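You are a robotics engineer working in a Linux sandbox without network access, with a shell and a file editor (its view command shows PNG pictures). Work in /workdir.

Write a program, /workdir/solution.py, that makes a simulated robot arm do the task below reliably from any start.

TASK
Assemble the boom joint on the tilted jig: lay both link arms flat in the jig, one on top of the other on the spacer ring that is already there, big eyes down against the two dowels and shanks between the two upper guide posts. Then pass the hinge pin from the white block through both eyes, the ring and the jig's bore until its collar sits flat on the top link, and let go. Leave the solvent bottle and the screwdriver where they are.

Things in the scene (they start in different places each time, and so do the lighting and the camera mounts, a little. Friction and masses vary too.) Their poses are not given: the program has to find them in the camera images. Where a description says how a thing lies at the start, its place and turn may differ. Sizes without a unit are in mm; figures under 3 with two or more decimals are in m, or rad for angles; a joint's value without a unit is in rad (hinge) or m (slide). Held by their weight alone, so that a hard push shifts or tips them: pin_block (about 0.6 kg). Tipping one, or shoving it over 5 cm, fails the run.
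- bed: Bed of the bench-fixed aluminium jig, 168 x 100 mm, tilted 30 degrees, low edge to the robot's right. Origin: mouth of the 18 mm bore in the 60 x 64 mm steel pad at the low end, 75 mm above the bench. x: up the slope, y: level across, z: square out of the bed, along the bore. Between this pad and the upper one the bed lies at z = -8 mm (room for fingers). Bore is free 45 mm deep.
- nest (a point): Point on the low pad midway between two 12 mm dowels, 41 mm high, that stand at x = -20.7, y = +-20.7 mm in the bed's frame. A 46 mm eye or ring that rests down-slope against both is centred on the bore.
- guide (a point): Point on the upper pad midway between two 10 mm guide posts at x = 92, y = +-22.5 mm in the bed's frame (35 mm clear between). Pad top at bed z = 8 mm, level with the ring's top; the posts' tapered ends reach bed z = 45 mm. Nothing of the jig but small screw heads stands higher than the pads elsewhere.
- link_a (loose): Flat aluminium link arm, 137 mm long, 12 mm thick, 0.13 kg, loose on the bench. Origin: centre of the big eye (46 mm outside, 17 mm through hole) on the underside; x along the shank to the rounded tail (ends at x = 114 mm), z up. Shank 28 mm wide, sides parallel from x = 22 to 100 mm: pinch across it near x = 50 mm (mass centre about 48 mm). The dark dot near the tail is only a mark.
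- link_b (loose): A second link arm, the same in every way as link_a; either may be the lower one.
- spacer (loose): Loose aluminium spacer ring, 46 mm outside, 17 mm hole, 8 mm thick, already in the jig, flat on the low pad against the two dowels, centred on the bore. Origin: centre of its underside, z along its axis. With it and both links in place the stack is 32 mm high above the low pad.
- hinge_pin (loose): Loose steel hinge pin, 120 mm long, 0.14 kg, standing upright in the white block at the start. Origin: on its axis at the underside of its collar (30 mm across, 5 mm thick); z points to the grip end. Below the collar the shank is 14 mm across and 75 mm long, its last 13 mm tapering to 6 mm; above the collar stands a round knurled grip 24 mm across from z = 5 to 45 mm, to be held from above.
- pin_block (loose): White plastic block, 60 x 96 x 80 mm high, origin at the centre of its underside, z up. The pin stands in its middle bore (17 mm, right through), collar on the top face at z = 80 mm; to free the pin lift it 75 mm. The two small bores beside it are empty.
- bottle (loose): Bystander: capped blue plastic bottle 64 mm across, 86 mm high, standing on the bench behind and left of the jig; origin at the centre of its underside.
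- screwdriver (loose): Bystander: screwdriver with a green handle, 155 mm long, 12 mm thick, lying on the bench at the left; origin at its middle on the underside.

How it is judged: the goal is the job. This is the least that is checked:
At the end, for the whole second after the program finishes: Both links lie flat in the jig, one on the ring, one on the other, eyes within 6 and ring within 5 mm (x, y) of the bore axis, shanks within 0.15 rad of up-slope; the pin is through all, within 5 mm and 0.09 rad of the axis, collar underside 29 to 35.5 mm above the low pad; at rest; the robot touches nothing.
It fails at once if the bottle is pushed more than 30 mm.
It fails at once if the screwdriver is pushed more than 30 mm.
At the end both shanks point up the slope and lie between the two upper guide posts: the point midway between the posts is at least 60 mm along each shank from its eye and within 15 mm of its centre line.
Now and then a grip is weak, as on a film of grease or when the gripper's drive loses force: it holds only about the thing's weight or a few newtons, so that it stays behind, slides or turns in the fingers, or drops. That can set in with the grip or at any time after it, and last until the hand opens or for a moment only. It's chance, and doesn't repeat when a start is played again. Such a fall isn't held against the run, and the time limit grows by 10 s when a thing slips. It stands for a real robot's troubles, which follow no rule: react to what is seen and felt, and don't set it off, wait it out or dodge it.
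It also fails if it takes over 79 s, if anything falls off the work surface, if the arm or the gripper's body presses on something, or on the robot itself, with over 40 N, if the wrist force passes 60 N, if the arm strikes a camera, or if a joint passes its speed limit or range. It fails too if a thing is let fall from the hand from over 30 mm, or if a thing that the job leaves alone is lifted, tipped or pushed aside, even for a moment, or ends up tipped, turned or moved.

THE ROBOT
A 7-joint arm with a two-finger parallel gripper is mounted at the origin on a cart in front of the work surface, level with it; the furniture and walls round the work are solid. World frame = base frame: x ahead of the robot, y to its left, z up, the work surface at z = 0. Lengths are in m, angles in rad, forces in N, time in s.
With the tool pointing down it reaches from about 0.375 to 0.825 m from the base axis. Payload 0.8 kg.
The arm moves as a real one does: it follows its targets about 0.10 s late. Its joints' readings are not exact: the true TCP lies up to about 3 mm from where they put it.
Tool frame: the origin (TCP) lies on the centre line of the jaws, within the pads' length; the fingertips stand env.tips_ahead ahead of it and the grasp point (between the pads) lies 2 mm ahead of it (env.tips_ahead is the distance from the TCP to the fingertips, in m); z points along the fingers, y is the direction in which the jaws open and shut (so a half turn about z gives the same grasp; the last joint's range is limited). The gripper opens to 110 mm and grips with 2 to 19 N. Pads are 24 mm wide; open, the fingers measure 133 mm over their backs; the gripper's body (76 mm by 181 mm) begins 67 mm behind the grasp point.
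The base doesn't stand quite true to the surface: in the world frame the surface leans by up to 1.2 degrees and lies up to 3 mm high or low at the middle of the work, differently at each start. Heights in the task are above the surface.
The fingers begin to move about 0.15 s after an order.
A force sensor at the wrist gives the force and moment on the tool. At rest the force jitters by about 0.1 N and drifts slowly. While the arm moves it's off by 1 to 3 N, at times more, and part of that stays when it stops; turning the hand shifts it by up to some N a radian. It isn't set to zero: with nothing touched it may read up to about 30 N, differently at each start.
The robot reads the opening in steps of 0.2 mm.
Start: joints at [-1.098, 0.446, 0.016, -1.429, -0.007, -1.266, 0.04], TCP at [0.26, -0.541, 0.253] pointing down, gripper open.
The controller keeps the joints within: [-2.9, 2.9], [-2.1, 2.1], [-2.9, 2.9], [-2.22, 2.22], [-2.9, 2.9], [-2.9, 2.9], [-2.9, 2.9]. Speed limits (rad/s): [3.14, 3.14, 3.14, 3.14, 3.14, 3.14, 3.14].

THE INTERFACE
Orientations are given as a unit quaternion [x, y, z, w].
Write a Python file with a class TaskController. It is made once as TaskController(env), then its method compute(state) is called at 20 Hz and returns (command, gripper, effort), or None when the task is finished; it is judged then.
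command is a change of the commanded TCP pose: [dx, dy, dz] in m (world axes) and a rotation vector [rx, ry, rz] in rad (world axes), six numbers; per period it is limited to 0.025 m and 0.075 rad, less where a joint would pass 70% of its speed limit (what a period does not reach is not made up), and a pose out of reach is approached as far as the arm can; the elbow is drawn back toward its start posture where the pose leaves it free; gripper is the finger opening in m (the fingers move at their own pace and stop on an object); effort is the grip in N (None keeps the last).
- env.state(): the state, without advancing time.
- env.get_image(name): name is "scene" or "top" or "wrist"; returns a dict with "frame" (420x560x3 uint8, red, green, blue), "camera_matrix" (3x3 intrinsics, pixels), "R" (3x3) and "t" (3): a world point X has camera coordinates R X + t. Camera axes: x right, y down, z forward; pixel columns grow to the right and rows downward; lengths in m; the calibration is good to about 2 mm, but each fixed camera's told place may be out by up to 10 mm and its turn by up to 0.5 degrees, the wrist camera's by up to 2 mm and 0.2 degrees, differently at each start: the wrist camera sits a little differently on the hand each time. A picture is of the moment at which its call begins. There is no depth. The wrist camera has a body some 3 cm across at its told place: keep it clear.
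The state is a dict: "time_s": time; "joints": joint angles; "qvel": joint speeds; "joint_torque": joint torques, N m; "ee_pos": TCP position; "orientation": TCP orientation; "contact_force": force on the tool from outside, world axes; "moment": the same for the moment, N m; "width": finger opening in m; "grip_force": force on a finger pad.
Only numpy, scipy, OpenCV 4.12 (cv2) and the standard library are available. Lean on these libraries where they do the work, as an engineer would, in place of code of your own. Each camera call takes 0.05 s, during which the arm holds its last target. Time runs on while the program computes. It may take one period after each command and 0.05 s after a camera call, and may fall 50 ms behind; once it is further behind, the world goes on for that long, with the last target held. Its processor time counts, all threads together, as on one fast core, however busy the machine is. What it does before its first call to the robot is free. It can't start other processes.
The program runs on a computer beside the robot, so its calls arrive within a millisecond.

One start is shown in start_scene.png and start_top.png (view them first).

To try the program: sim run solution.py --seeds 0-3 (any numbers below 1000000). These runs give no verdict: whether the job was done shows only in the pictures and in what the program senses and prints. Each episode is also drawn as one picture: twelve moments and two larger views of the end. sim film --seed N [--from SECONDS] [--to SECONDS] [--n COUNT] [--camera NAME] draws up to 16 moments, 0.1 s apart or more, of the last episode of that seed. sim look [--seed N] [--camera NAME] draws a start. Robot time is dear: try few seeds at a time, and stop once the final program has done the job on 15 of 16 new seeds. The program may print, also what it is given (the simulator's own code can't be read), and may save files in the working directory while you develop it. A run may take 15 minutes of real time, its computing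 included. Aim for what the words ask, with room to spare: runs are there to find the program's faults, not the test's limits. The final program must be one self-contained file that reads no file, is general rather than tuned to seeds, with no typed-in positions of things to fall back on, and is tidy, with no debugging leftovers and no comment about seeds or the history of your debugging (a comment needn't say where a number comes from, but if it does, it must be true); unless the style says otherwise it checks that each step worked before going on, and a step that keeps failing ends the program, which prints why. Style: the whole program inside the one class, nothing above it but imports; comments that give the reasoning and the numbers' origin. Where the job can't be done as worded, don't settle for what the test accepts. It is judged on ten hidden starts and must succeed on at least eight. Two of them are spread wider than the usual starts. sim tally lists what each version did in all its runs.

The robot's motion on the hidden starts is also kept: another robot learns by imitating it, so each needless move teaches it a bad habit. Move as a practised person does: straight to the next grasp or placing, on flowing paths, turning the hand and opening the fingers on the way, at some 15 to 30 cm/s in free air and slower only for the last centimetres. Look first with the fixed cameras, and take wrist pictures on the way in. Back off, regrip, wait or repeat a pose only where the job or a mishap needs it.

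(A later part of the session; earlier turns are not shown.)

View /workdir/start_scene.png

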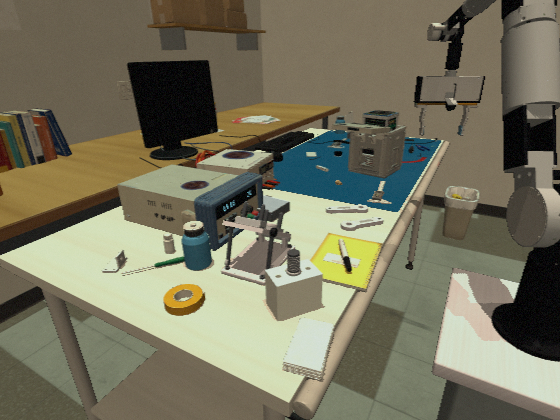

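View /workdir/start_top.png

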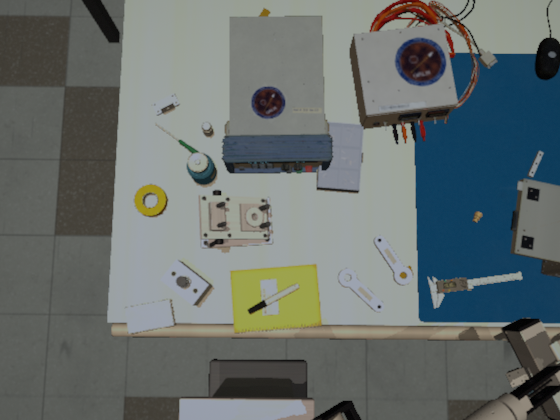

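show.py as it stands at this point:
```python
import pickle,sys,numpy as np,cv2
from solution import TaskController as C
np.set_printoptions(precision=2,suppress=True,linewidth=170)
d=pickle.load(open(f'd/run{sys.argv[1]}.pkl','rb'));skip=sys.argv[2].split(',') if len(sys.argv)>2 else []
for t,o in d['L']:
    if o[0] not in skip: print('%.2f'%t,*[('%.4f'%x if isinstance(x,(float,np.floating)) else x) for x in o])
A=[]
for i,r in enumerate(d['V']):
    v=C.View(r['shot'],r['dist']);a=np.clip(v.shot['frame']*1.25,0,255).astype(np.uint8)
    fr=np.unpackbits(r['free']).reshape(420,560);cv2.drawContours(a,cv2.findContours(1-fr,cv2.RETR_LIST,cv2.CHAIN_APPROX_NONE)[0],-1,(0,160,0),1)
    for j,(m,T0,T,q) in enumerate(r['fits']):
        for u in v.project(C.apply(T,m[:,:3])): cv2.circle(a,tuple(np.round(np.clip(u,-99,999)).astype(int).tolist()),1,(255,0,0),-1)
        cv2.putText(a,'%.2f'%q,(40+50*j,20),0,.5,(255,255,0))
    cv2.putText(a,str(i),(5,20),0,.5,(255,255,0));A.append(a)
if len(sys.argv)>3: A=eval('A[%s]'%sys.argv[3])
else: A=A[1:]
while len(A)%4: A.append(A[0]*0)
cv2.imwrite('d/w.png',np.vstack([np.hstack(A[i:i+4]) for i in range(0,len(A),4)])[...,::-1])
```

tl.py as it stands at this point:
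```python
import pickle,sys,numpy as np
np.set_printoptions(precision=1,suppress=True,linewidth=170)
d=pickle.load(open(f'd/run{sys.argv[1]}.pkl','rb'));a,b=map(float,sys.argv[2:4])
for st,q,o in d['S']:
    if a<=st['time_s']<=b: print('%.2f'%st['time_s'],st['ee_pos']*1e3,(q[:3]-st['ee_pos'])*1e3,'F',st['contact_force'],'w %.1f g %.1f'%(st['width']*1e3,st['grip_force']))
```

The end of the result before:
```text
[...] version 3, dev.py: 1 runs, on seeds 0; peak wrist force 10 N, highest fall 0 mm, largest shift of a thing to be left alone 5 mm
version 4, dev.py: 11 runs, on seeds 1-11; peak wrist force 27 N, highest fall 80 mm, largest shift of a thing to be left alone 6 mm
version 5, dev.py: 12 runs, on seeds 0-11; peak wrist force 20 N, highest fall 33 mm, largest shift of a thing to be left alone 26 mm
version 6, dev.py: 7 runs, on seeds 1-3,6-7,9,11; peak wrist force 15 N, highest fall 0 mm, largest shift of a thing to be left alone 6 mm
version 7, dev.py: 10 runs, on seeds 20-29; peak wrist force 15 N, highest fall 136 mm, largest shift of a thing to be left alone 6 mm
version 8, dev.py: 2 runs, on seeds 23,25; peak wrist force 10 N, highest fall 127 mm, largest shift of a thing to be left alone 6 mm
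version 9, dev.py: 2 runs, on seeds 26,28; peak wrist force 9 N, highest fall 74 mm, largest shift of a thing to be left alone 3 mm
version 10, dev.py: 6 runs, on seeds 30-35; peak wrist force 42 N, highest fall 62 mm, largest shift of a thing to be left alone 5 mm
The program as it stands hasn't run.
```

```bash
cd /workdir && sed -n '735,910p' solution.py
```

```bash
cd /workdir && python3 show.py 30 route,held 1:25; python3 - <<'P'
import pickle,numpy as np
d=pickle.load(open('d/run30.pkl','rb'))
F=np.array([s['contact_force'] for s,_,_ in d['S']]);t=[s['time_s'] for s,_,_ in d['S']]
n=np.linalg.norm(F-F[0],axis=1);print([(round(a,2),round(b)) for a,b in zip(t,n) if b>12])
P
```

```text
        for mask, height in ((blue > 1.25 * white * red, 0.115), (blue < 0.6 * white * red, 0.008)):
            mask = cv2.morphologyEx(mask.astype(np.uint8), cv2.MORPH_OPEN, np.ones((3, 3)))
            for contour in cv2.findContours(mask, cv2.RETR_EXTERNAL, cv2.CHAIN_APPROX_SIMPLE)[0]:
                ground = view.on_plane(contour[:, 0], self.frame((0, 0, height / 2)))
                centre, size, angle = cv2.minAreaRect(ground[:, :2].astype(np.float32))
                pose, half = self.frame((*centre, 0), np.radians(angle)), np.array(size) / 2
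                # A patch with one of the parts in it can only be a tinted shadow.
                shadow = np.all(abs(self.apply(np.linalg.inv(pose), parts)[:, :2]) < half + 0.01, axis=1).any()
                if min(size) > 0.035 and max(size) < 0.32 and centre[0] > 0.3 and not shadow:
                    things.append((pose, np.array([[(*-half, -0.01), (*half, height)]])))
        return things

    # ------------------------------------------------------------------ poses

    @staticmethod
    def frame(xyz=(0, 0, 0), yaw=0.0, pitch=0.0):
        """Pose turned by yaw about z and then by pitch about its own y."""
        T = np.eye(4)
        c, s, cp, sp = np.cos(yaw), np.sin(yaw), np.cos(pitch), np.sin(pitch)
        T[:3, :3] = [[c * cp, -s, c * sp], [s * cp, c, s * sp], [-sp, 0, cp]]
        T[:3, 3] = xyz
        return T

    @staticmethod
    def apply(T, points):
        """Points carried by one pose or by a stack of poses."""
        points = np.asarray(points, float)
        moved = np.atleast_2d(points) @ np.swapaxes(T[..., :3, :3], -1, -2) + T[..., None, :3, 3]
        return moved[..., 0, :] if points.ndim == 1 else moved

    def hand(self):
        T = self.frame(self.state["ee_pos"])
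        T[:3, :3] = Rotation.from_quat(self.state["orientation"]).as_matrix()
        return T

    def arm_heading(self, hand):
        """Bearing of the wrist, some 0.3 m up the tool; at this yaw the last joint is about zero."""
        wrist = self.apply(hand, (0, 0, -0.3))
        return np.arctan2(wrist[..., 1], wrist[..., 0])

    def to_pose(self, q):
        T = np.tile(np.eye(4), q.shape[:-1] + (1, 1))
        turn = Rotation.from_rotvec(q[..., 3:] * (1, 1, 0)) * Rotation.from_rotvec(q[..., 3:] * (0, 0, 1))
        T[..., :3, :3], T[..., :3, 3] = turn.as_matrix(), q[..., :3]
        return T @ self.POINT_DOWN

    def to_vector(self, T):
        """Inverse of to_pose(). The yaw is the one that the last joint can reach without unwinding."""
        up, heading = -T[..., :3, 2], self.arm_heading(T)
        tilt = up[..., 1::-1] * (-1, 1) / np.sinc(np.arccos(np.clip(up[..., 2:], -0.999, 1)) / np.pi)
        level = T[..., :2, 0] - up[..., :2] * T[..., 2, :1] / (1 + np.maximum(up[..., 2:], -0.999))
        yaw = heading + (np.arctan2(level[..., 1], level[..., 0]) - heading + np.pi) % (2 * np.pi) - np.pi
        return np.concatenate([T[..., :3, 3], tilt, yaw[..., None]], -1)

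    # ------------------------------------------------------------------ edge models
    # A model is rows of (point, tangent, dark, wall). Edges run anticlockwise seen from outside.
    # dark: the inside is known to be darker, which shadows cannot undo. wall: height of a side wall
    # as dark as the top, so that on the camera's side the visible edge is at its foot.

    @staticmethod
    def arc(x, y, z, radius, count, dark=0, wall=0, span=(0, 2 * np.pi)):
        a = span[0] + (span[1] - span[0]) * (np.arange(count) + 0.5) / count
        c, s, one = np.cos(a), np.sin(a), np.ones(count)
        return np.c_[np.c_[x + radius * c, y + radius * s, z * one] / 1000, -s, c, 0 * one, dark * one, wall / 1000 * one]

    @staticmethod
    def line(a, b, count, dark=0):
        a, b = np.array(a) / 1000, np.array(b) / 1000
        u = (np.arange(count)[:, None] + 0.5) / count
        return np.c_[a + u * (b - a), np.tile([*(b - a) / np.linalg.norm(b - a), dark, 0], (count, 1))]

    def rectangle(self, x0, x1, half, z, counts, dark=0):
        corners = [(x0, -half, z), (x1, -half, z), (x1, half, z), (x0, half, z)]
        return np.vstack([self.line(corners[i], corners[(i + 1) % 4], counts[i % 2], dark) for i in range(4)])

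    def build_models(self):
        """Edge models and light/dark patterns, in mm.

        Outlines are from the task's description, less the slight rounding of the edges. The link's
        dot and grey strip, the jig's screws and upper pad and the block's small bores were measured
        in wrist pictures against those outlines.
        """
        arc, line, rectangle = self.arc, self.line, self.rectangle
        screws = [(x, y, -3.6) for x in (-32, 60.7, 120) for y in (-42, 42)]
        self.screws = np.array(screws) / 1000
        self.link_dot, self.block_hole = np.array([0.1025, 0, 0.012]), np.array([0.032, 0, 0.080])
        bare = np.vstack([
            arc(0, 0, 12, 22.5, 24, span=(0.75, 2 * np.pi - 0.75)), arc(0, 0, 12, 8.7, 14),
            arc(100, 0, 12, 13.7, 10, span=(-1.5, 1.5)),
            line((22, -13.7, 12), (100, -13.7, 12), 10), line((100, 13.7, 12), (22, 13.7, 12), 10)])
        pad = rectangle(76.4, 110.4, 32.2, 8, (6, 10))
        self.models = {
            "bare link": bare,
            "link": np.vstack([bare, arc(102.5, 0, 12, 3.95, 20, 1), rectangle(36, 76.2, 5.5, 12, (12, 6), 1)]),
            "jig": np.vstack([arc(*screw, 4.15, 14, 1, 4.4) for screw in screws]
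                             + [arc(*screw, 2.0, 6, 1) for screw in screws]
                             + [pad[abs(pad[:, 1]) > 0.015],
                                line((-10, -32, 0), (30, -32, 0), 7), line((30, 32, 0), (-10, 32, 0), 7)]),
            "ring": np.vstack([arc(0, 0, 8, 22.2, 18, span=(-1.9, 1.9)), arc(0, 0, 8, 8.7, 14)]),
            "block": np.vstack([rectangle(-48, 48, 30, 80, (14, 9)), arc(0, 0, 125, 11.4, 28, 1, 4.3),
                                arc(-32, 0, 80, 5, 12, 1), arc(32, 0, 80, 5, 12, 1)])}
        # Rows of (x, y, z, log brightness), for finding things anywhere in a coarse picture.
        # Those of the unmarked parts are 1 on the part and 0 round it.
        face = [(x, y, 12, 0) for x in (26, 42, 56, 70, 84, 94, 104) for y in (-9.5, 9.5)]
        face += [(x, 0, 12, 0) for x in (-16, 16, 28, 84, 93)] + [(0, y, 12, 0) for y in (-16, 16)]
        patterns = {
            "link": face + [(x, y, 12, -0.3) for x in (40, 51, 61, 72) for y in (-2, 2)] + [(102.5, 0, 12, -0.9)],
            "jig": [(*screw, -1) for screw in screws]
                   + [(x, y, -8, 0) for x in (-12, 15, 45, 75, 105) for y in (-42, 42)]
                   + [(120, y, -8, 0) for y in (-28, 0, 28)] + [(0, y, 8, 0) for y in (-15, 15)]
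                   + [(x, y, z, -1) for x, z in ((-20.7, 30), (92, 25)) for y in (-21.5, 21.5)],
            "block": [(x, y, 80, 0) for x in (-42, -28, 28, 42) for y in (-23, -12, 12, 23)]
                     + [(x, 0, 80, -0.6) for x in (-33, -31, 31, 33)]
                     + [(x, y, 125, -0.9) for x in (-6, 6) for y in (-6, 6)],
            "bare link": [(x, y, z, 1) for x, y, z, _ in face] + [(-32, 0, 12, 0), (123, 0, 12, 0)]
                         + [(x, side * y, 12, 0) for side in (-1, 1)
                            for x, y in ((-22, 22), (0, 32), (36, 22), (58, 22), (80, 22), (102, 22))],
            "fallen pin": [(0, y, z, inside) for z, r in ((-58, 7), (-36, 7), (-14, 7), (10, 12), (25, 12), (39, 12))
                           for y, inside in ((-r - 7, 0), (4 - r, 1), (r - 4, 1), (r + 7, 0))]
                          + [(0, 0, -85, 0), (0, 0, -68, 1), (0, -7, 54, 0), (0, 7, 54, 0)]}
        self.patterns = {kind: np.array(rows) / (1000, 1000, 1000, 1) for kind, rows in patterns.items()}

    def model(self, kind, view, T):
        """The edges of a thing at pose T, as this camera sees them."""
        eye = self.apply(np.linalg.inv(T), view.centre)
        if "pin" in kind:
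            model = self.pin_model(eye, with_shank=kind != "pin head")
            if kind == "fallen pin":  # lit from the side, or on the mat, it may well be the brighter
                model[model[:, 2] < 0.04, 6] = 0
            return model
        model = self.models[kind].copy()
        if kind == "jig" and self.level == 0:
            model = np.vstack([model, self.models["ring"]])
        if kind == "block":  # the pin hides what lies behind it
            sight = eye - model[:, :3]
            hidden = [np.linalg.norm((model[:, :3] + sight * rise / sight[:, 2:])[:, :2], axis=1) < 0.013
                      for rise in (0.015, 0.03, 0.045)]
            model = model[(model[:, 2] > 0.1) | ~np.any(hidden, axis=0)]
        facing = (eye[0] - model[:, 0]) * model[:, 4] > (eye[1] - model[:, 1]) * model[:, 3]
        model[:, 2] -= facing * model[:, 7]
        return model

    def pin_model(self, eye, with_shank):
        """The pin is round, so its edges are its outline as seen from `eye` (in its own frame).

        Its steel is darker than the bench and the jig, and the cap on its grip (22.8 mm across and
        4.3 mm high, measured in wrist pictures) is darker still.
        """
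        a, off_axis = np.arctan2(eye[1], eye[0]), np.hypot(eye[0], eye[1])

        def rim(z, radius, count, start, stop, dark=1):
            return self.arc(0, 0, z, radius, count, dark, span=(a + start, a + stop))

        def flanks(angle, r0, z0, r1, z1, count):
            left, right = ([(r * np.cos(b), r * np.sin(b), z) for r, z in ((r0, z0), (r1, z1))]
                           for b in (a + angle, a - angle))
            return np.vstack([self.line(*left, count, 1), self.line(*right[::-1], count, 1)])

        if eye[2] > 0.045 + off_axis / 2:  # seen from the grip end
            parts = [rim(40.7, 11.4, 16, -1.4, 1.4), rim(45, 11.4, 16, 1.7, 4.6), rim(1.5, 14.7, 14, -1.3, 1.3, 0)]
        else:
            parts = [rim(45, 11.4, 8, -1.2, 1.2, 0), rim(0, 14.7, 10, -1.5, 1.5, 0),
                     flanks(np.pi / 2, 11.8, 8, 11.8, 39, 9)]
        if with_shank:
            # The taper loses 4 mm of radius in 13 mm; the sight line grazes it at this angle.
            graze = np.arccos(np.clip(4 / 13 * (eye[2] + 0.069) / off_axis, -1, 1))
            parts += [flanks(np.pi / 2, 6.9, -62, 6.9, -2, 13), flanks(graze, 3, -75, 6.9, -62, 3)]
            if graze < 1.1:
                parts += [rim(-62, 6.9, 6, graze, 1.5), rim(-62, 6.9, 6, -1.5, -graze)]
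        model = np.vstack(parts)
        share = np.clip(-model[:, 2] / np.maximum(eye[2] - model[:, 2], 1e-6), 0, 1)
        behind_collar = np.linalg.norm(model[:, :2] + share[:, None] * (eye[:2] - model[:, :2]), axis=1) < 0.016
        return model[(model[:, 2] >= 0) | ~behind_collar]

    # ------------------------------------------------------------------ vision
```

```text
0.00 search jig [ 546.45 -114.9    74.56   96.32  -30.     -0.16]
0.00 search block [466.21 256.21  -0.   102.85  -0.    -0.  ]
0.00 search link [ 550.68 -288.82   -0.   -121.02    0.     -0.  ]
0.00 search link [ 412.6  -224.82   -0.   -117.37    0.     -0.  ]
0.00 search link [ 505.99 -151.35   -0.     97.21    0.      0.  ]
0.00 grasp link 2 [ 50.   0.  17.   0.   0. 180.] 0.0480 0.0000
1.62 track 1 link 0.8059 [ 423.76 -214.69   -5.44 -116.98    0.03    0.01] [-14.13   5.25  -5.44]
1.93 track 2 link 0.8111 [ 422.97 -215.68   -5.41 -116.81    0.13    0.01] [ 1.24 -0.25  0.03]
2.17 track 3 link 0.9111 [ 421.73 -217.73   -3.46 -116.69    0.2     0.02] [ 2.38 -0.19  1.96]
6.17 track 4 link 0.8819 [ 472.94 -172.84  135.48   38.5   -11.86   18.77] [ 0.03 -0.31  2.35]
6.17 track 4 jig 0.5145 [ 556.48 -108.99   77.16   97.83  -29.94   -1.02] [0.49 1.56 9.  ]
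7.33 track 5 link 0.9097 [ 549.87 -151.65  150.47   93.15  -29.69    1.63] [ 0.1   0.03 -0.04]
7.33 track 5 jig 0.8398 [ 557.58 -109.48   76.05   97.78  -29.9    -1.03] [-1.11 -1.01 -0.66]
7.78 track 6 link 0.2632 [ 559.42 -134.24  126.43   97.87  -29.57   -1.3 ] [0.51 2.41 2.13]
7.78 track 6 link 0.2958 [ 561.83 -151.5   146.37   97.19   -0.1    -1.08] [-4.65  1.81 28.11]
7.78 track 6 jig 0.7474 [ 557.1  -109.37   74.47   97.52  -29.89   -0.91] [-0.64  0.48 -1.45]
8.68 track 7 jig 0.7804 [ 557.48 -110.57   76.28   97.52  -29.73   -0.99] [-0.18 -0.25  2.19]
8.68 track 7 link 0.1369 [ 554.35 -121.31   82.38   97.87  -29.66   -1.18] [-5.86  4.33  2.45]
8.68 search link [577.7  -44.93 131.22 -75.69  40.91   5.44]
8.68 search link [618.61 -33.42  -0.   -92.61   0.     0.  ]
8.68 search link [582.46 -47.02 113.33 -75.59  40.9    5.5 ]
8.68 search link [ 560.05 -118.28   37.72  128.96  -36.32  -20.97]
8.68 search link [588.41 -48.28  96.05 -76.66  40.97   4.8 ]
8.68 track 7 link 0.3761 [577.48 -45.51 135.07 -75.77  42.1    5.53] [-2.13 -0.05  3.26]
8.68 track 7 link 0.2500 [619.22 -32.48   3.09 -92.42  -0.41   0.03] [-0.97  0.57  3.09]
8.68 track 7 link 0.2832 [583.53 -47.48 114.97 -76.22  42.13   4.96] [-0.53  1.08  1.61]
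8.68 track 7 link 0.3462 [ 560.93 -114.87   37.5   130.32  -37.64  -22.1 ] [ 1.56 -2.14 -2.33]
8.68 track 7 link 0.3000 [590.65 -52.57  98.49 -77.37  42.25   2.67] [1.95 1.61 4.8 ]
8.68 search link [ 563.94 -318.77   -0.   -143.9     0.     -0.  ]
8.68 grasp link 2 [ 50. -12.  17. 180.   0. 180.] 0.0720 0.0000
10.07 track 9 link 0.6092 [ 572.41 -320.09   -3.11 -144.44    0.01   -0.  ] [-6.07  6.05 -3.11]
10.47 track 10 link 0.7944 [ 572.27 -317.2    -1.34 -144.02   -0.14   -0.01] [-1.56 -2.43  1.77]
10.72 track 11 link 0.8111 [ 571.84 -315.37   -0.34 -143.68   -0.2    -0.02] [-0.73 -1.74  1.  ]
13.72 track 12 link 0.3311 [ 574.26 -210.11  165.73  129.96  -19.59  -11.92] [-2.02  0.2   1.66]
13.72 track 12 link 0.3500 [ 572.79 -210.01  170.67  128.54  -12.88  -11.53] [0.59 0.34 6.11]
13.72 track 12 jig 0.4528 [ 557.41 -107.91   77.27   97.25  -29.76   -0.83] [ 2.79 -0.28 -0.46]
14.43 track 13 link 0.2703 [ 560.99 -162.74  162.09  101.12  -29.34   -2.6 ] [-1.15  0.03 -0.08]
14.43 track 13 link 0.3194 [ 560.88 -161.62  160.9   101.17  -30.66   -2.63] [-0.74 -0.02 -1.67]
14.43 track 13 jig 0.7542 [ 557.53 -107.87   76.03   97.33  -29.78   -0.85] [-0.59 -0.11 -1.09]
14.72 track 14 link 0.2973 [ 558.08 -137.03  128.32   97.62  -29.98   -1.05] [-1.61  0.32  0.8 ]
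14.72 track 14 link 0.2973 [ 558.08 -137.03  128.32   97.62  -29.98   -1.05] [-1.61  0.32  0.8 ]
14.72 track 14 jig 0.7569 [ 557.5  -108.08   75.53   97.51  -29.95   -1.03] [-0.42  0.06 -0.33]
17.07 track 15 link 0.3176 [ 583.73 -286.2   117.23 -164.98    1.24   -4.4 ] [-1.69 -0.12  1.12]
17.07 track 15 link 0.4000 [ 586.62 -286.79  126.54 -165.82   11.47   -4.5 ] [-4.58  0.49 10.44]
17.52 track 16 link 0.3243 [ 575.08 -303.06   81.7  -148.22    0.62   -0.01] [-1.7  -0.04  1.08]
17.52 track 16 link 0.3243 [ 575.08 -303.06   81.7  -148.22    0.62   -0.01] [-1.7  -0.04  1.08]
18.52 release [-209.6    18.56   26.15  115.47  -14.84   26.64]
19.32 search link [ 566.53 -308.64    0.   -146.44   -0.      0.  ]
19.32 track 17 link 0.9111 [ 567.95 -307.79    3.6  -146.97    0.5    -1.3 ] [-1.65  0.08  3.6 ]
19.32 grasp link 2 [ 50.  12.  17. 180.   0. 180.] 0.0720 0.0000
19.82 track 18 link 0.9000 [ 568.07 -307.75    2.94 -147.01    0.71   -1.26] [-0.12  0.05 -0.66]
19.98 track 19 link 0.8667 [ 568.02 -307.79    2.38 -146.96    0.52   -0.9 ] [ 0.07  0.02 -0.55]
22.93 track 20 link 0.8696 [ 583.56 -219.54  130.03  138.12  -15.    -13.43] [ 0.14 -0.03  1.96]
22.93 track 20 jig 0.4118 [ 557.1  -107.23   76.51   97.52  -29.97   -1.04] [1.27 0.28 0.41]
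22.93 track 20 jig 0.5000 [ 556.88 -106.04   75.03   97.51  -29.98   -1.03] [ 1.57  0.38 -1.48]
23.68 track 21 link 0.8986 [ 564.   -160.14  147.99  102.39  -28.02   -3.45] [-0.53 -0.24  0.97]
23.68 track 21 jig 0.7273 [ 557.52 -108.02   76.52   97.14  -29.88   -0.84] [-1.03 -0.42  2.31]
24.07 track 22 link 0.8993 [ 560.62 -132.42  126.02   97.43  -29.47   -1.24] [ 0.08 -0.01  0.01]
24.07 track 22 jig 0.6823 [ 557.5  -108.02   75.27   97.51  -29.79   -1.05] [-0.62  0.03 -1.08]
24.98 release [ 0.15  0.01  2.4   0.09 -0.03 -0.02]
25.68 track 23 jig 0.5932 [ 557.7  -109.64   78.04   97.61  -29.9    -0.97] [-0.04 -0.04  3.21]
25.68 track 23 link 0.7889 [ 557.75 -113.35   85.14   97.44  -28.91   -1.18] [ 0.35  0.31 -0.01]
25.68 grasp link 1 [ 50.   0.  17.   0.   0. 180.] 0.0480 0.0000
26.62 track 24 link 0.1395 [ 563.04 -264.87    1.7  -120.9     0.01   -0.  ] [-12.45  -6.09   7.14]
26.62 track 24 link 0.1705 [ 564.23 -261.78   -4.25 -120.97    0.      0.  ] [-15.71  -6.66   1.19]
26.93 track 25 link 0.1000 [ 560.93 -267.51    4.45 -121.16   -0.01    0.01] [-9.1  -6.54  9.88]
26.93 track 25 link 0.1000 [ 563.99 -264.49    0.12 -120.73    0.01   -0.  ] [-13.27  -5.47   5.55]
27.18 track 26 link 0.1278 [ 562.18 -267.37    5.07 -121.69    0.     -0.  ] [-9.87 -5.53 10.51]
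27.18 track 26 link 0.1333 [ 562.11 -267.53    5.29 -121.69    0.01   -0.  ] [-9.69 -5.51 10.73]
27.82 search link [ 552.94 -269.8    -0.    108.79   -0.      0.  ]
27.82 search link [ 561.3  -138.2     0.     90.69    0.     -0.  ]
27.82 grasp link 1 [ 50.   0.  17. 180.   0. 180.] 0.0480 0.0000
28.23 track 29 link 0.8261 [ 563.04 -263.02    4.    109.74    0.01   -0.01] [  3.16 -11.75   4.  ]
28.88 track 30 link 0.8000 [ 563.32 -262.1     1.75  109.81    0.17   -0.01] [ 0.77 -0.57 -2.25]
29.18 track 31 link 0.8000 [ 562.86 -262.83    0.34  109.39    0.27   -0.02] [-0.52  0.68 -1.41]
31.43 track 32 link 0.9014 [ 564.63 -188.65  224.1   100.16  -23.43   -2.14] [-0.45  0.19  2.03]
31.43 track 32 jig 0.6319 [ 557.59 -108.12   77.24   97.33  -29.88   -0.79] [ 0.92 -0.07 -1.45]
31.68 track 33 link 0.9014 [ 562.3  -159.76  171.75   97.98  -27.72   -1.38] [-0.07  0.05  0.01]
31.68 track 33 jig 0.7029 [ 557.52 -107.99   75.14   97.49  -29.98   -0.89] [-0.92  0.07 -1.9 ]
31.93 track 34 link 0.9155 [ 559.84 -135.96  126.77   97.14  -29.33   -0.9 ] [-0.11 -0.06  0.53]
31.93 track 34 jig 0.6811 [ 557.48 -108.11   75.37   97.56  -30.11   -1.01] [0.01 0.05 0.27]
32.98 release [ 1.05  0.45  0.55  0.07 -0.11  0.12]
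33.67 track 35 jig 0.6227 [ 557.68 -109.7    78.06   97.57  -30.07   -1.  ] [-0.03 -0.05  3.13]
33.67 track 35 link 0.8389 [ 558.4  -119.38   96.2    97.64  -28.79   -1.21] [0.7  0.21 0.56]
33.67 grasp pin [  0.   0.  26. -45.   0. 180.] 0.0480 -0.7854
35.12 track 36 block 0.7105 [476.25 267.62  -3.04 103.68   0.01  -0.02] [1.49 0.81 2.39]
35.58 track 37 block 0.6875 [477.41 267.64  -2.79 103.43   0.07  -0.17] [-0.25 -1.13  0.25]
35.83 track 38 block 0.8069 [477.5  266.12  -3.84 103.21   0.19  -0.12] [-1.51  0.27 -1.05]
38.98 track 39 pin 0.6857 [546.5  -84.22 260.59  37.81 -13.26  19.2 ] [0.16 0.02 1.29]
38.98 track 39 jig 0.4307 [ 557.63 -109.46   76.92   97.69  -30.15   -1.05] [-0.36  0.04 -1.11]
38.98 track 39 jig 0.4197 [ 557.53 -109.26   76.55   97.64  -30.1    -1.08] [-0.36  0.13 -1.53]
39.42 track 40 pin 0.9174 [ 558.86 -163.74  229.53   45.57  -18.85   21.48] [-0.48  0.3  -0.63]
39.42 track 40 jig 0.3841 [ 557.62 -111.56   77.14   97.76  -30.07   -1.15] [-2.05  0.31  0.13]
39.42 track 40 jig 0.4094 [ 557.66 -111.68   77.59   97.72  -30.05   -1.13] [-1.93  0.28  0.58]
39.88 track 41 pin 0.8318 [ 565.24 -175.54  190.89   48.1   -21.57   21.26] [ 0.23 -0.1   0.13]
39.88 track 41 jig 0.6902 [ 556.76 -109.33   76.6    97.46  -30.07   -1.  ] [-0.31  0.89 -1.49]
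42.08 push True
42.08 release [ 0.06 -0.02 -0.27  0.   -0.08 -0.09]
42.77 track 42 jig 0.5714 [ 556.71 -110.46   78.37   97.5   -30.09   -1.07] [-0.08  0.16  2.09]
42.77 track 42 pin head 0.5769 [ 558.25 -127.6   104.53   48.04  -21.51   21.69] [-1.33 -1.15 -0.74]
[(18.73, 22), (18.77, 37), (18.82, 38), (18.88, 31)]
```

View /workdir/d/w.png

```bash
cd /workdir && python3 tl.py 30 10.7 11.9;python3 tl.py 30 17.6 19.4
```

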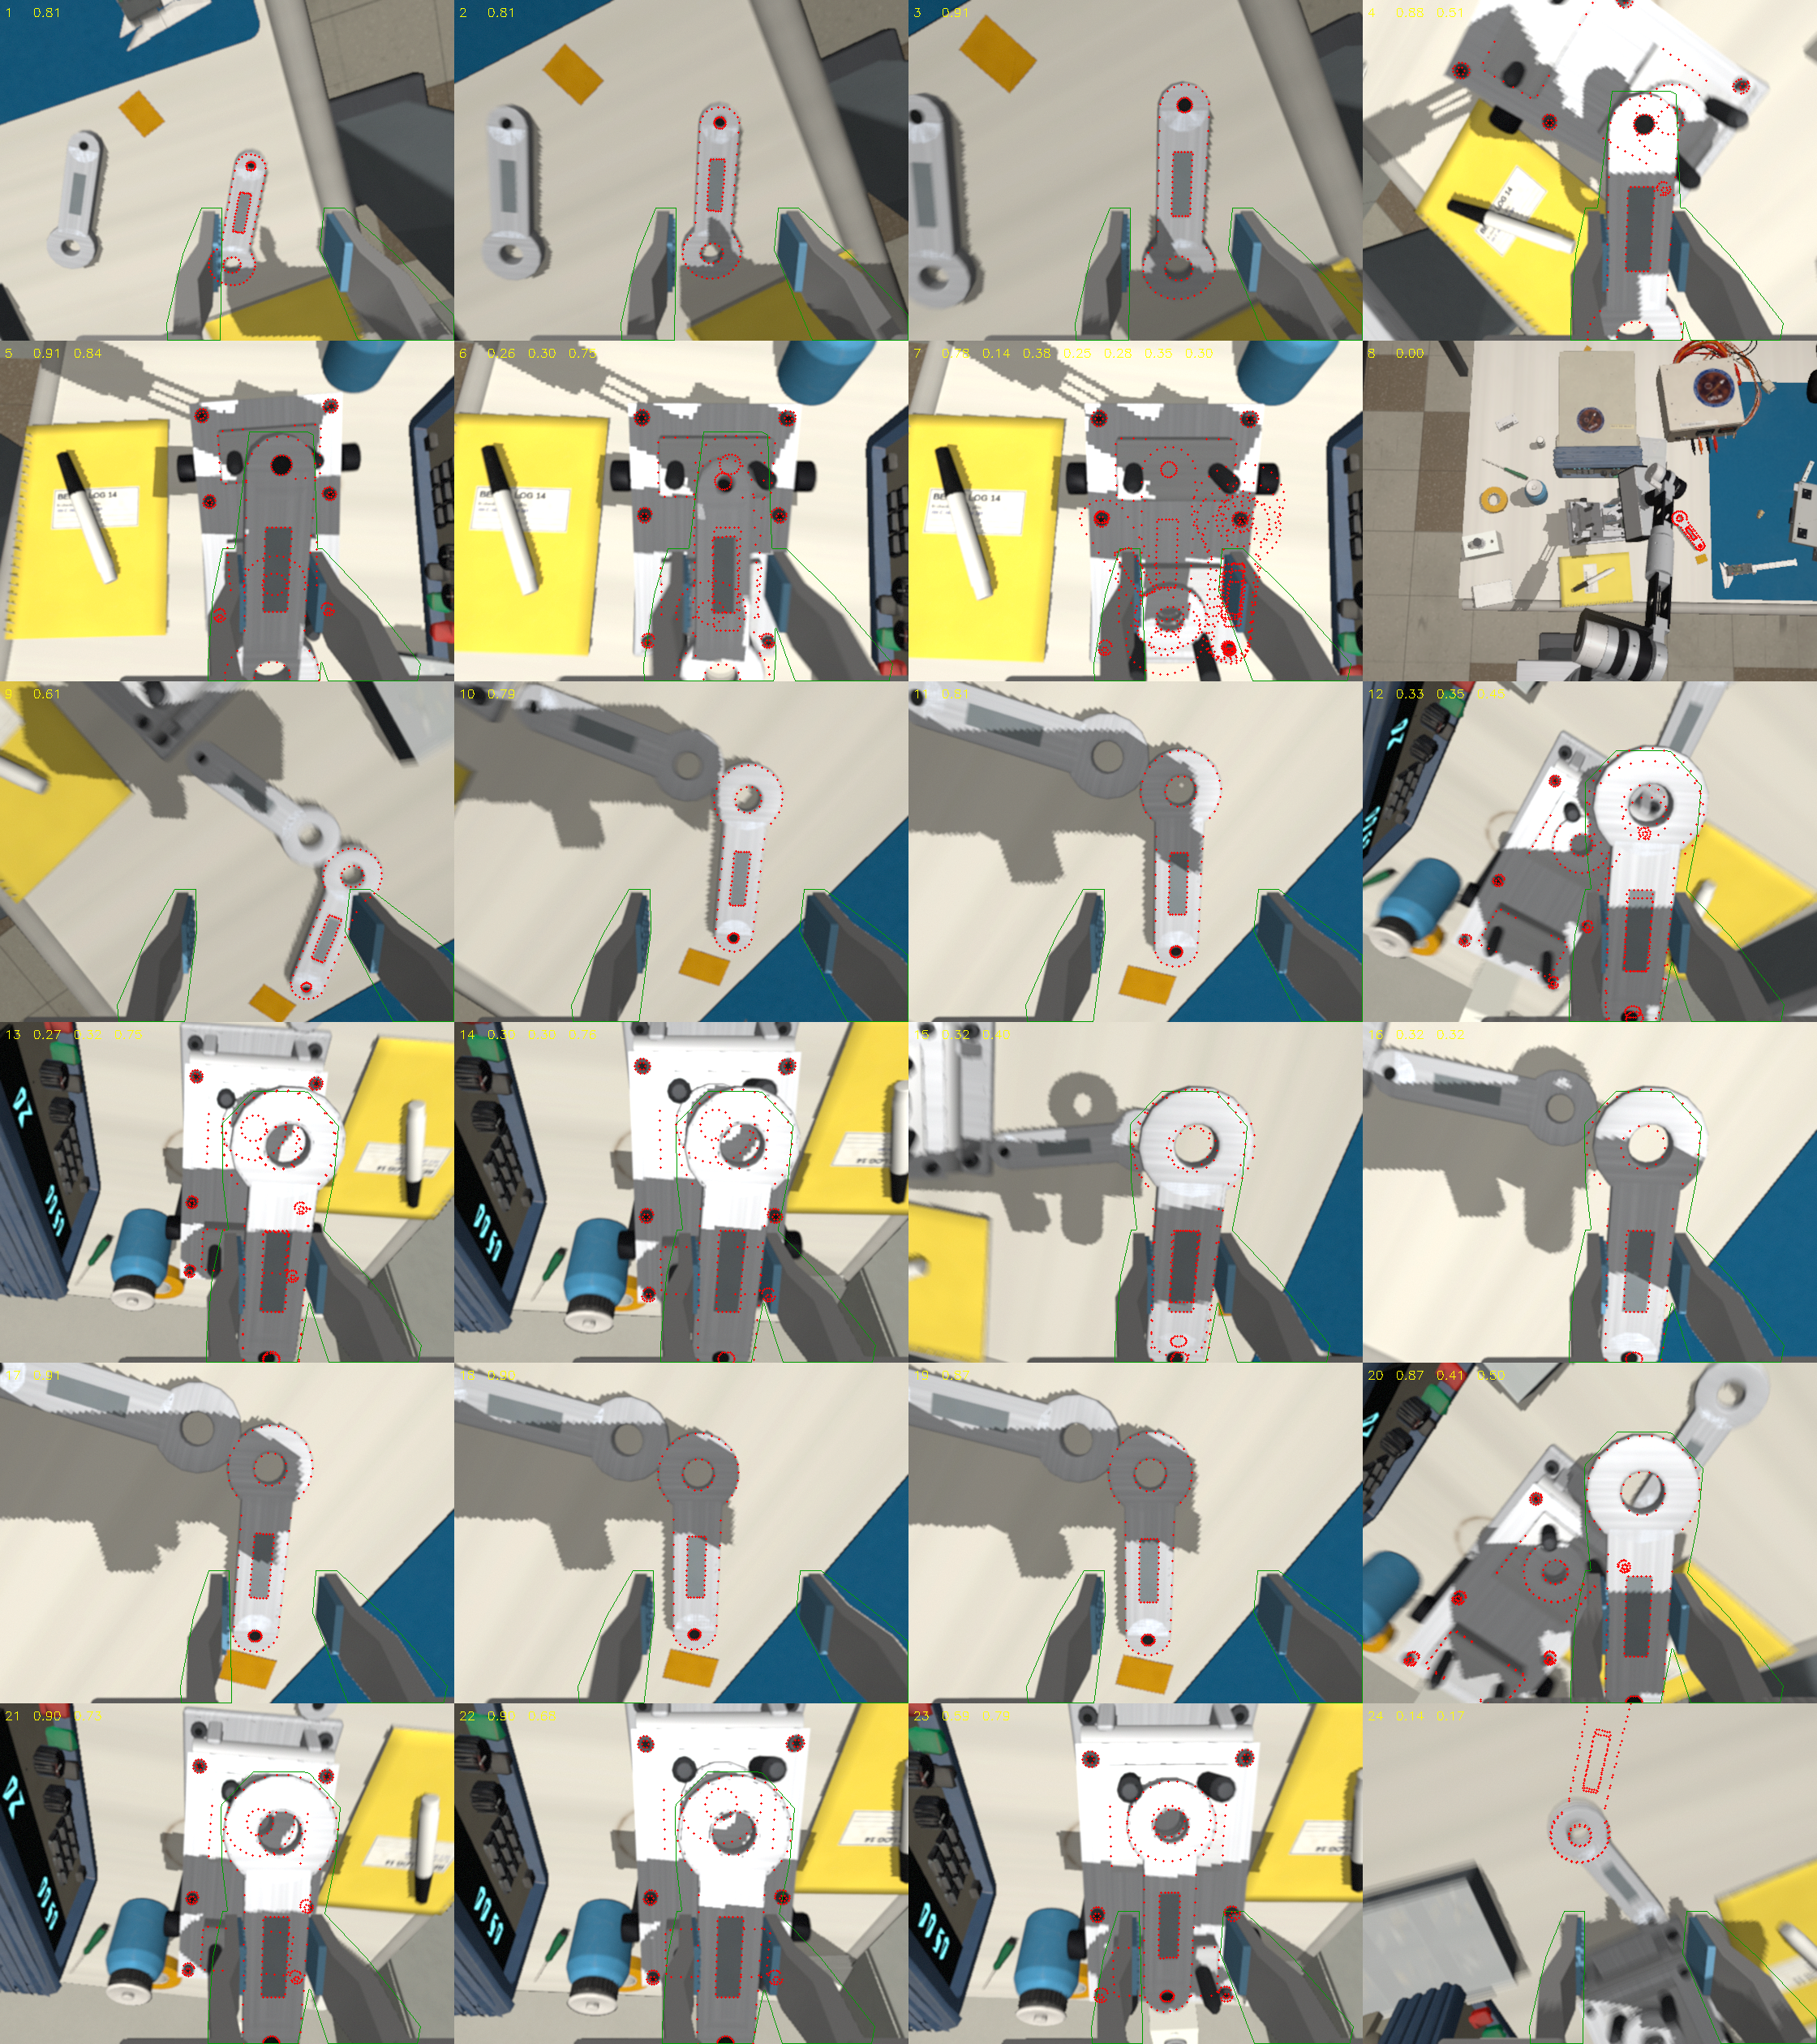

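```text
10.72 [ 529.1 -340.3   75.9] [ -4.4   2.8 -21.8] F [ 0.6 -8.9  7.1] w 72.0 g 0.0
10.82 [ 527.5 -340.    61.6] [ -2.7   3.  -14.9] F [ 0.3 -8.5  8. ] w 72.0 g 0.0
10.88 [ 527.  -340.1   56.2] [ -2.2   3.7 -16.3] F [ 0.6 -8.1  8.7] w 72.0 g 0.0
10.93 [ 526.3 -340.2   50. ] [ -1.7   4.2 -16.2] F [ 1.6 -8.6  7.6] w 72.0 g 0.0
10.97 [ 525.3 -340.    43.2] [ -0.7   4.3 -14.3] F [ 1.5 -8.8  7. ] w 72.0 g 0.0
11.03 [ 524.6 -339.1   36.6] [ -0.    3.7 -11.5] F [ 0.8 -7.7  7.9] w 72.0 g 0.0
11.07 [ 524.3 -337.7   31. ] [ 0.2  2.4 -8.3] F [ 0.9 -8.1  8.3] w 72.0 g 0.0
11.12 [ 524.4 -336.5   26.7] [ 0.3  2.4 -6.1] F [ 0.9 -8.2  7.3] w 72.0 g 0.0
11.18 [ 524.6 -335.5   23.8] [ 0.1  1.3 -4.3] F [ 1.  -8.2  7.5] w 72.0 g 0.0
11.22 [ 524.7 -334.8   21.8] [-0.2  0.1 -3.5] F [ 1.5 -8.1  7.9] w 72.0 g 0.0
11.28 [ 525.1 -334.3   20.4] [-0.7 -0.3 -3.4] F [ 1.4 -8.1  8.3] w 72.0 g 0.0
11.32 [ 525.5 -334.    19.3] [-1.3 -1.  -2.9] F [ 1.7 -8.   8. ] w 72.0 g 0.0
11.38 [ 525.5 -334.    18.3] [-1.8 -1.6 -2.3] F [ 1.5 -7.9  8. ] w 72.0 g 0.0
11.43 [ 525.2 -334.3   17.6] [-1.6 -1.5 -1.8] F [ 1.5 -8.1  8.2] w 72.0 g 0.0
11.47 [ 525.3 -335.1   17.4] [-1.8 -0.7 -1.7] F [ 2.5 -9.   9.7] w 69.0 g 1.1
11.53 [ 524.9 -335.8   17.3] [-1.7 -0.  -1.7] F [ 1.5 -8.2  9. ] w 63.2 g 0.4
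11.57 [ 524.7 -336.4   17.3] [-1.5  0.9 -1.9] F [ 2.8 -9.6  9.1] w 56.5 g 0.4
11.62 [ 524.6 -336.8   17.2] [-1.3  1.8 -1.9] F [ 3.1 -9.5 10.3] w 49.7 g 0.8
11.68 [ 524.6 -337.1   17.1] [-1.4  2.6 -1.8] F [  3.3 -10.5  10.3] w 42.6 g 1.4
11.72 [ 524.6 -337.3   17. ] [-1.5  3.3 -1.8] F [  3.6 -10.9  11.4] w 35.5 g 1.9
11.78 [ 524.6 -337.4   17. ] [-1.5  4.  -1.1] F [  3.9 -10.8  14.1] w 29.0 g 18.8
11.82 [ 524.6 -337.3   17. ] [-2.   5.   0.4] F [  4.2 -12.1  14.2] w 28.8 g 18.2
11.88 [ 524.  -336.5   17. ] [-1.8  5.1  4.5] F [  3.1 -10.8  10.6] w 28.8 g 18.2
17.62 [ 530.5 -332.5   83.4] [ -5.7  -2.4 -16.1] F [ 1.7 -8.   6. ] w 28.5 g 18.4
17.68 [ 530.  -334.3   78.1] [ -5.3  -1.9 -17.7] F [ 2.4 -8.5  6.5] w 28.5 g 18.4
17.73 [ 528.9 -336.5   71.6] [ -4.3  -0.4 -17.3] F [ 1.9 -8.7  8.2] w 28.5 g 18.4
17.77 [ 527.2 -338.4   64.3] [ -2.7   1.2 -15.1] F [ 1.6 -8.   6.6] w 28.5 g 18.4
17.82 [ 525.7 -339.3   57.3] [ -1.1   2.1 -11.9] F [ 1.4 -8.3  5.8] w 28.5 g 18.4
17.88 [ 524.6 -339.4   51.3] [-0.   2.2 -8.5] F [ 0.9 -8.   5.1] w 28.5 g 18.4
17.93 [ 524.2 -339.4   46.9] [ 0.4  2.7 -7.9] F [ 1.2 -7.5  6.5] w 28.5 g 18.4
17.98 [ 524.3 -339.2   43.3] [ 0.5  3.  -7.3] F [ 1.8 -7.9  6.1] w 28.5 g 18.4
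18.02 [ 524.5 -338.5   40. ] [ 0.3  2.5 -7. ] F [ 1.4 -8.2  6.5] w 28.5 g 18.4
18.07 [ 524.8 -337.7   36.8] [-0.   1.9 -6.9] F [ 1.6 -8.5  6.5] w 28.5 g 18.4
18.12 [ 525.  -337.    33.7] [-0.3  1.2 -6.8] F [ 1.8 -7.9  6.2] w 28.5 g 18.4
18.18 [ 525.1 -336.6   30.6] [-0.5  0.6 -6.7] F [ 1.5 -8.3  6.4] w 28.5 g 18.4
18.23 [ 525.1 -336.4   27.6] [-0.6  0.3 -6. ] F [ 1.8 -8.6  6.5] w 28.5 g 18.4
18.27 [ 524.9 -336.4   24.8] [-0.5  0.  -4.7] F [ 1.5 -8.8  5.6] w 28.5 g 18.4
18.32 [ 524.7 -336.5   22.5] [-0.3 -0.1 -3.6] F [ 1.7 -8.4  5.8] w 28.5 g 18.4
18.38 [ 524.6 -336.6   20.7] [-0.2 -0.1 -2.9] F [ 1.3 -8.6  6.2] w 28.5 g 18.4
18.43 [ 524.4 -336.7   19.4] [ 0.1 -0.1 -2.5] F [ 1.6 -8.2  6.5] w 28.5 g 18.4
18.48 [ 524.2 -336.8   18.3] [ 0.3 -0.1 -2.4] F [ 1.4 -8.3  6.4] w 28.5 g 18.4
18.52 [ 524.1 -336.8   17.2] [ 0.6 -0.2 -2.3] F [ 1.  -7.6 12.3] w 28.5 g 18.7
18.57 [ 524.1 -336.8   17.1] [ 0.6 -0.2 -2.3] F [ 0.1 -6.8 18.6] w 28.5 g 20.8
18.62 [ 524.1 -336.8   17.1] [ 0.6 -0.2 -2.3] F [ 0.4 -6.8 18.2] w 28.5 g 20.5
18.68 [ 524.1 -336.8   17.1] [ 0.6 -0.2 -2.3] F [ 0.8 -7.2 17.6] w 28.5 g 20.0
18.73 [ 523.3 -335.8   17.1] [ 1.3 -1.3 -2.2] F [-6.6  0.8 27.8] w 31.4 g 10.2
18.77 [ 521.9 -333.7   17.1] [ 2.7 -3.3 -2.3] F [-13.7   5.9  40.1] w 36.8 g 16.3
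18.82 [ 521.2 -332.7   17.2] [ 3.4 -4.3 -1. ] F [-15.4   7.1  39.5] w 39.4 g 16.1
18.88 [ 520.9 -332.4   17.3] [ 3.7 -4.7  2.7] F [-13.4   5.2  32.4] w 40.4 g 12.5
18.93 [ 521.2 -332.6   17.5] [ 3.4 -4.4  8.2] F [-3.2 -4.5 10.5] w 40.7 g 1.6
18.98 [ 521.9 -334.    18.7] [ 2.6 -3.  14. ] F [ 2.7 -9.   6.9] w 40.9 g 0.0
19.02 [ 520.6 -334.    22.4] [ 3.9 -2.9 18.1] F [ 1.3 -7.8  5.6] w 40.9 g 0.0
19.07 [ 520.4 -334.4   28.9] [ 4.1 -2.5 19.6] F [ 0.9 -8.4  6.5] w 40.9 g 0.0
19.12 [ 521.2 -335.2   37.5] [ 3.3 -1.7 18.8] F [ 1.5 -8.4  6.1] w 40.9 g 0.0
19.18 [ 522.3 -336.    46.8] [ 2.2 -0.8 16.5] F [ 2.  -7.7  6.3] w 41.1 g 0.0
19.23 [ 523.3 -336.6   55.7] [ 1.2 -0.2 13.3] F [ 1.3 -7.7  7.3] w 41.1 g 0.0
19.27 [ 524.  -337.    63.5] [0.5 0.3 9.3] F [ 2.1 -8.2  7.7] w 41.1 g 0.0
19.32 [ 524.5 -337.3   69.5] [-0.   0.5  4.7] F [ 2.  -7.8  8.1] w 41.1 g 0.0
```

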